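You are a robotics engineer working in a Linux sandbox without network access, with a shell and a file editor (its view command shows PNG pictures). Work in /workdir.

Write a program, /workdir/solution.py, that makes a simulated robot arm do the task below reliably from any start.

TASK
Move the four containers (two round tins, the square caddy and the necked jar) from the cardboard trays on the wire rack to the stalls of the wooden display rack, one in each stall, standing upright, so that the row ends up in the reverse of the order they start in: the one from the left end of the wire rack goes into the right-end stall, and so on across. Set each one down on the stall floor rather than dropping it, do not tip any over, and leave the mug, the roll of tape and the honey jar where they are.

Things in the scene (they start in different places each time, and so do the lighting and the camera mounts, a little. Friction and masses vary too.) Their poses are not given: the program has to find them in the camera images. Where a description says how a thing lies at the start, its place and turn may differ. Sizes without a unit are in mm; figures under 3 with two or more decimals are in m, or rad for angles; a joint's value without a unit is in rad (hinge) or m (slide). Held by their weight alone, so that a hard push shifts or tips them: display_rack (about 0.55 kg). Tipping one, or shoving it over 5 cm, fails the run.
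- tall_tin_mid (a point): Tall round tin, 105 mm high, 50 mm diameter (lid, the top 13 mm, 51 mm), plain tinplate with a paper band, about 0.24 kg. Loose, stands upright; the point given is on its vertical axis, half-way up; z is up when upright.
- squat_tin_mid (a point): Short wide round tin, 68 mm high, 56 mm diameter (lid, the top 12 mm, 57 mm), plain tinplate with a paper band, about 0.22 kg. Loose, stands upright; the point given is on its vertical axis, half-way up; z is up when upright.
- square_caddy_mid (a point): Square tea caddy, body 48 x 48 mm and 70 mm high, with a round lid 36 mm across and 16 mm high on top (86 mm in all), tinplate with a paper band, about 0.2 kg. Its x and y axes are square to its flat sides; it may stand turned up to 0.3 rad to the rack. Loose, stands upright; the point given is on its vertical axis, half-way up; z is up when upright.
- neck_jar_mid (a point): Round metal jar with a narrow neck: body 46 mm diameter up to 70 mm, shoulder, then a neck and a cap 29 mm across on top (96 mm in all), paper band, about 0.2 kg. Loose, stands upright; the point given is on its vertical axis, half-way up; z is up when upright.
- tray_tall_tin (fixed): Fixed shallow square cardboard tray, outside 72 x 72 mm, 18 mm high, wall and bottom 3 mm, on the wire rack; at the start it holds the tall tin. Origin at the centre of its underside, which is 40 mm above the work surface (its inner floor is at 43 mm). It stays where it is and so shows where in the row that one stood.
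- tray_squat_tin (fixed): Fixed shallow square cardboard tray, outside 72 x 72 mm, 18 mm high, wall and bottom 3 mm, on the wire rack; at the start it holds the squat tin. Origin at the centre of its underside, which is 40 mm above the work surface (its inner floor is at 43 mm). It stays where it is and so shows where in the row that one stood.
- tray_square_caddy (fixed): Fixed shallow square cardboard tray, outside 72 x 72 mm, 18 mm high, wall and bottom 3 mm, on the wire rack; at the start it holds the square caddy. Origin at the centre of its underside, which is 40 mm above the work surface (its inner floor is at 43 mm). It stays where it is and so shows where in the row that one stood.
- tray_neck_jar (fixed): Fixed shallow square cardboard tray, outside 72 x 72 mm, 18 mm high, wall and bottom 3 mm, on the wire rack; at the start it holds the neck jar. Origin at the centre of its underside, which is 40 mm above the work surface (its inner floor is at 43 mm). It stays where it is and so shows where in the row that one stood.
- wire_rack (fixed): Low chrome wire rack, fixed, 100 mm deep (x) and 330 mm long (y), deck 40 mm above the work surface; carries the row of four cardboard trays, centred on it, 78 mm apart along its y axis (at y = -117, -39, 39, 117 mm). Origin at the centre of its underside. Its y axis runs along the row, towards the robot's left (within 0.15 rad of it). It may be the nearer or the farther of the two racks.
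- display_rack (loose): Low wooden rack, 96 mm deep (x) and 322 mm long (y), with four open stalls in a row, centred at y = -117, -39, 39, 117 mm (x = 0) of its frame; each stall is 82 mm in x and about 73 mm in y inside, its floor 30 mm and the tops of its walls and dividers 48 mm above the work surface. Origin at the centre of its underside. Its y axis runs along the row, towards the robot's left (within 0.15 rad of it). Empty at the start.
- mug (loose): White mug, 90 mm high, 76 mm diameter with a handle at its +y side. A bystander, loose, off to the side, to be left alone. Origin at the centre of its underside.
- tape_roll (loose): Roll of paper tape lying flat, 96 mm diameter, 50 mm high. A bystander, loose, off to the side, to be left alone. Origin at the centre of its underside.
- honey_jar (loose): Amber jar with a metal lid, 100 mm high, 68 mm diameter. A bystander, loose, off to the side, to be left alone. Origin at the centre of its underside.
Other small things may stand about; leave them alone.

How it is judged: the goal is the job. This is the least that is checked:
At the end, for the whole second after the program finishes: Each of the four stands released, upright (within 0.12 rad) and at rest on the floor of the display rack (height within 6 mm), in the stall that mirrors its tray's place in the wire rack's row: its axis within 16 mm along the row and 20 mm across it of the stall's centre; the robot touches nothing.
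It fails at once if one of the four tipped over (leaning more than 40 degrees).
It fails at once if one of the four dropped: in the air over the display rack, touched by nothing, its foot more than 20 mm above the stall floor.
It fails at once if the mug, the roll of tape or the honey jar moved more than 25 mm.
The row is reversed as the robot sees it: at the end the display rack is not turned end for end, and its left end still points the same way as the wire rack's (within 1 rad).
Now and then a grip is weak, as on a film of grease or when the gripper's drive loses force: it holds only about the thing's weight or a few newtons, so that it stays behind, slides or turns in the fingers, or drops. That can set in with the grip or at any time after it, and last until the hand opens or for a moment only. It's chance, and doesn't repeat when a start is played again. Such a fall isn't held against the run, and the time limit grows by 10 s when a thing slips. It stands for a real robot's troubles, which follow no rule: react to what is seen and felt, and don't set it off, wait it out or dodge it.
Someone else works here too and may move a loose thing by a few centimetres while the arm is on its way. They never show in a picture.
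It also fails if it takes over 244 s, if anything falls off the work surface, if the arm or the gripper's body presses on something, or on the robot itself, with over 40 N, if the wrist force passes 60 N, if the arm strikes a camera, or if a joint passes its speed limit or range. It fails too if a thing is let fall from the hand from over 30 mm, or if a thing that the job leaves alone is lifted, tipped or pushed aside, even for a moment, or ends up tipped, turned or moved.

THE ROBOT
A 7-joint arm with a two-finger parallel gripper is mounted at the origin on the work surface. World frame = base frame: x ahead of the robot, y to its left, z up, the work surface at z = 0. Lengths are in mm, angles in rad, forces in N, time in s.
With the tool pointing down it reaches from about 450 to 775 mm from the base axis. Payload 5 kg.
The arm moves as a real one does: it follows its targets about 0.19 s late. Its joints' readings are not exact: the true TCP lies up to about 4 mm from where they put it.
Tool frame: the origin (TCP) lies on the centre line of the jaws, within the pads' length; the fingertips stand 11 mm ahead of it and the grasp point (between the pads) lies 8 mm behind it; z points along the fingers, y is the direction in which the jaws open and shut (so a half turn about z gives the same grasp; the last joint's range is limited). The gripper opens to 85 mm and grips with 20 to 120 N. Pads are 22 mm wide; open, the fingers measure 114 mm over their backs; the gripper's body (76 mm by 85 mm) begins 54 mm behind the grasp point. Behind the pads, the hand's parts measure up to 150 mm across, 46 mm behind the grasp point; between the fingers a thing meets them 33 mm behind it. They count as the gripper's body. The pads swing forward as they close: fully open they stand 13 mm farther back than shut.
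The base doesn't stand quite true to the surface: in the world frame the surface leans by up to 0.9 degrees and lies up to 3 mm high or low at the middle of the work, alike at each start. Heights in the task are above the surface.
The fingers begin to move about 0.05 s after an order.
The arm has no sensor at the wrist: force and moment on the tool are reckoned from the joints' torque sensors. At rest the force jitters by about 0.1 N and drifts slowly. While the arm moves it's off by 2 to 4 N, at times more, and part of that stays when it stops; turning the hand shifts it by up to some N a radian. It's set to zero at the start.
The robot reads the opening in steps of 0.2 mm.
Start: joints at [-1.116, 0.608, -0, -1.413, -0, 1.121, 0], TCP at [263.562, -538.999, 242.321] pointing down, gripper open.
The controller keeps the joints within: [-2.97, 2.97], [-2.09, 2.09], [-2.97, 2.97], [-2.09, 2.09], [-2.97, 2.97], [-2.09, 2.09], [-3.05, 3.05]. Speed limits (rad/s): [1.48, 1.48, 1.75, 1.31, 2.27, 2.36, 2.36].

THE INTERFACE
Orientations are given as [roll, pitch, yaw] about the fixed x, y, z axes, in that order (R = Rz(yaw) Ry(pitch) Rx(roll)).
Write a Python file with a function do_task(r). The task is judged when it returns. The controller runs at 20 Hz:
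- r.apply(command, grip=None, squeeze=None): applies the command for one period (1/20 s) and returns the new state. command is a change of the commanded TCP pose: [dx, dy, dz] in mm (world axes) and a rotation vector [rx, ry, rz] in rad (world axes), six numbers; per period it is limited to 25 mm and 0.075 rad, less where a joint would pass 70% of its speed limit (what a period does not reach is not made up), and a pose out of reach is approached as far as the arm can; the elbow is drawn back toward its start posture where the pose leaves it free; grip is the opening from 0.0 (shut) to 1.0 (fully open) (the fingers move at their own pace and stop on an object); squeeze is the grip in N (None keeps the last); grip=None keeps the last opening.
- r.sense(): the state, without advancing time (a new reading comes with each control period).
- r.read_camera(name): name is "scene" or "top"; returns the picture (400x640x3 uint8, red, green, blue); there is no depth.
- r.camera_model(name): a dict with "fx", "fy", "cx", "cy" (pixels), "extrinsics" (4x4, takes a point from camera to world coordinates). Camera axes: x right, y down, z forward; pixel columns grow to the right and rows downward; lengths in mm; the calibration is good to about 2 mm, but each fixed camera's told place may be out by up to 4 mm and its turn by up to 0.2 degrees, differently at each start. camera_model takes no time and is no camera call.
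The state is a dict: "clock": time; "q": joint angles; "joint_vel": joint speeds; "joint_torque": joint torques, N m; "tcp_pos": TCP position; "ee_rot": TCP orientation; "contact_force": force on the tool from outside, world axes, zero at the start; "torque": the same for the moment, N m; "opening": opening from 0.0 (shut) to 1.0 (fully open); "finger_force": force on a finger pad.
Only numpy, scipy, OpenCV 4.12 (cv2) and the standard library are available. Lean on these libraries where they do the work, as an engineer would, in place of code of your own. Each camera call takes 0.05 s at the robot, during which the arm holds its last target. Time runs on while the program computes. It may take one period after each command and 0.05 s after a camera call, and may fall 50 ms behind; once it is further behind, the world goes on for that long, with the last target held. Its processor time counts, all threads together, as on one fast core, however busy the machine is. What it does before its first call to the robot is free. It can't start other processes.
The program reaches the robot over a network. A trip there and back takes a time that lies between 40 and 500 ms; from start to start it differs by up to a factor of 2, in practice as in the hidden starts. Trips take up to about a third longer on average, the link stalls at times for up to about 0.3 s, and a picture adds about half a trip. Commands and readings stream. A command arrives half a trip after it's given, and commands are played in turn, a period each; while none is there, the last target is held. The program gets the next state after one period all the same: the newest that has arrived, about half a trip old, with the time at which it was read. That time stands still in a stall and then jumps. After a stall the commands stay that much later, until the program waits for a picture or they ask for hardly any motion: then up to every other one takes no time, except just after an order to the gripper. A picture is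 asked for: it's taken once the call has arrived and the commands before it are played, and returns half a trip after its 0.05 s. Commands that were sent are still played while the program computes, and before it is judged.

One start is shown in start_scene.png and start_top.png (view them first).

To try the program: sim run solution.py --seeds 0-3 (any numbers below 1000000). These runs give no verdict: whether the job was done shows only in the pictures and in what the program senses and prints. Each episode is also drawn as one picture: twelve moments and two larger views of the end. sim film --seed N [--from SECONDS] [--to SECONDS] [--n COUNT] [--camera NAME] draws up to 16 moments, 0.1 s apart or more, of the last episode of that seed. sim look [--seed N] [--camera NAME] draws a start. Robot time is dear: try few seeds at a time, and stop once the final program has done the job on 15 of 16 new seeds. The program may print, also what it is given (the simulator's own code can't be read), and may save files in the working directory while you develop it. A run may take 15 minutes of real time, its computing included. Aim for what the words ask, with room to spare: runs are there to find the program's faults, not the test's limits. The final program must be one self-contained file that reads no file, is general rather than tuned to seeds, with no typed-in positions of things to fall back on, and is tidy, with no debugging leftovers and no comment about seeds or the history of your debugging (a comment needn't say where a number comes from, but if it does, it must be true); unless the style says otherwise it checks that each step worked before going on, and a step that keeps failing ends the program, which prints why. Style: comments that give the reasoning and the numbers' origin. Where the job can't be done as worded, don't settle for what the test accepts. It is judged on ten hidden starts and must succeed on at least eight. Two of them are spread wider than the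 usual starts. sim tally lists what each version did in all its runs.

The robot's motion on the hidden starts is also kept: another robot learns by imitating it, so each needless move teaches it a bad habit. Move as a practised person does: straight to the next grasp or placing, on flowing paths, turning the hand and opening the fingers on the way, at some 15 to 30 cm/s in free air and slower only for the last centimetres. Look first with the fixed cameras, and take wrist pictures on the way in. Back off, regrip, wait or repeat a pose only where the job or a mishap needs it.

View /workdir/start_scene.png

View /workdir/start_top.png

```bash
cd /workdir; ls -la; sim --help; nproc; python3 -c "import numpy,scipy,cv2,sys;print(sys.version,numpy.__version__,scipy.__version__)"
```

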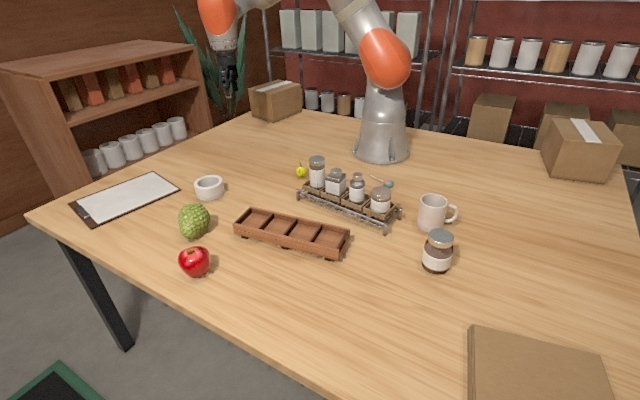

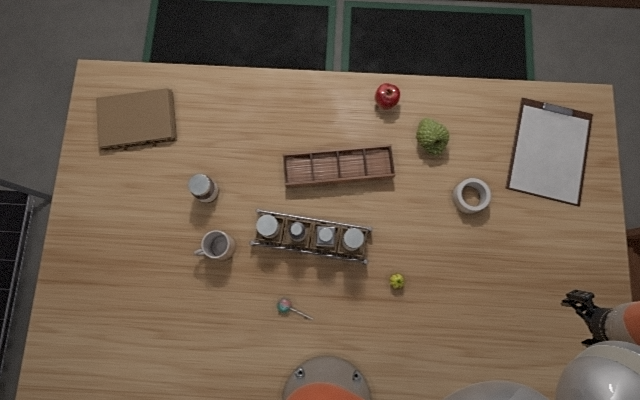

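```text
total 692
drwxr-xr-x  3 agent agent   4096 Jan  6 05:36 .
drwxr-xr-x 23 root  root    4096 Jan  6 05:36 ..
drwxr-xr-x  2 agent agent   4096 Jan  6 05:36 pics
-rw-r--r--  1 agent agent 351713 Jan  1  1970 start_scene.png
-rw-r--r--  1 agent agent 341519 Jan  1  1970 start_top.png
usage: sim [-h] {run,look,film,tally} ...

positional arguments:
  {run,look,film,tally}

options:
  -h, --help            show this help message and exit
4
3.13.15 (main, Aug  5 2026, 12:25:43) [GCC 15.3.0] 2.3.5 1.16.1
```

```bash
cd /workdir; for c in run look film tally; do sim $c --help; done; ls pics; sim tally
```

```text
usage: sim run [-h] [--seeds SEEDS] [--film] program

positional arguments:
  program

options:
  -h, --help     show this help message and exit
  --seeds SEEDS
  --film
usage: sim look [-h] [--seed SEED] [--camera CAMERA]

options:
  -h, --help       show this help message and exit
  --seed SEED
  --camera CAMERA
usage: sim film [-h] [--seed SEED] [--from START] [--to STOP] [--n N]
                [--camera CAMERA]

options:
  -h, --help       show this help message and exit
  --seed SEED
  --from START
  --to STOP
  --n N
  --camera CAMERA
usage: sim tally [-h] [program]

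positional arguments:
  program

options:
  -h, --help  show this help message and exit
no runs yet
```

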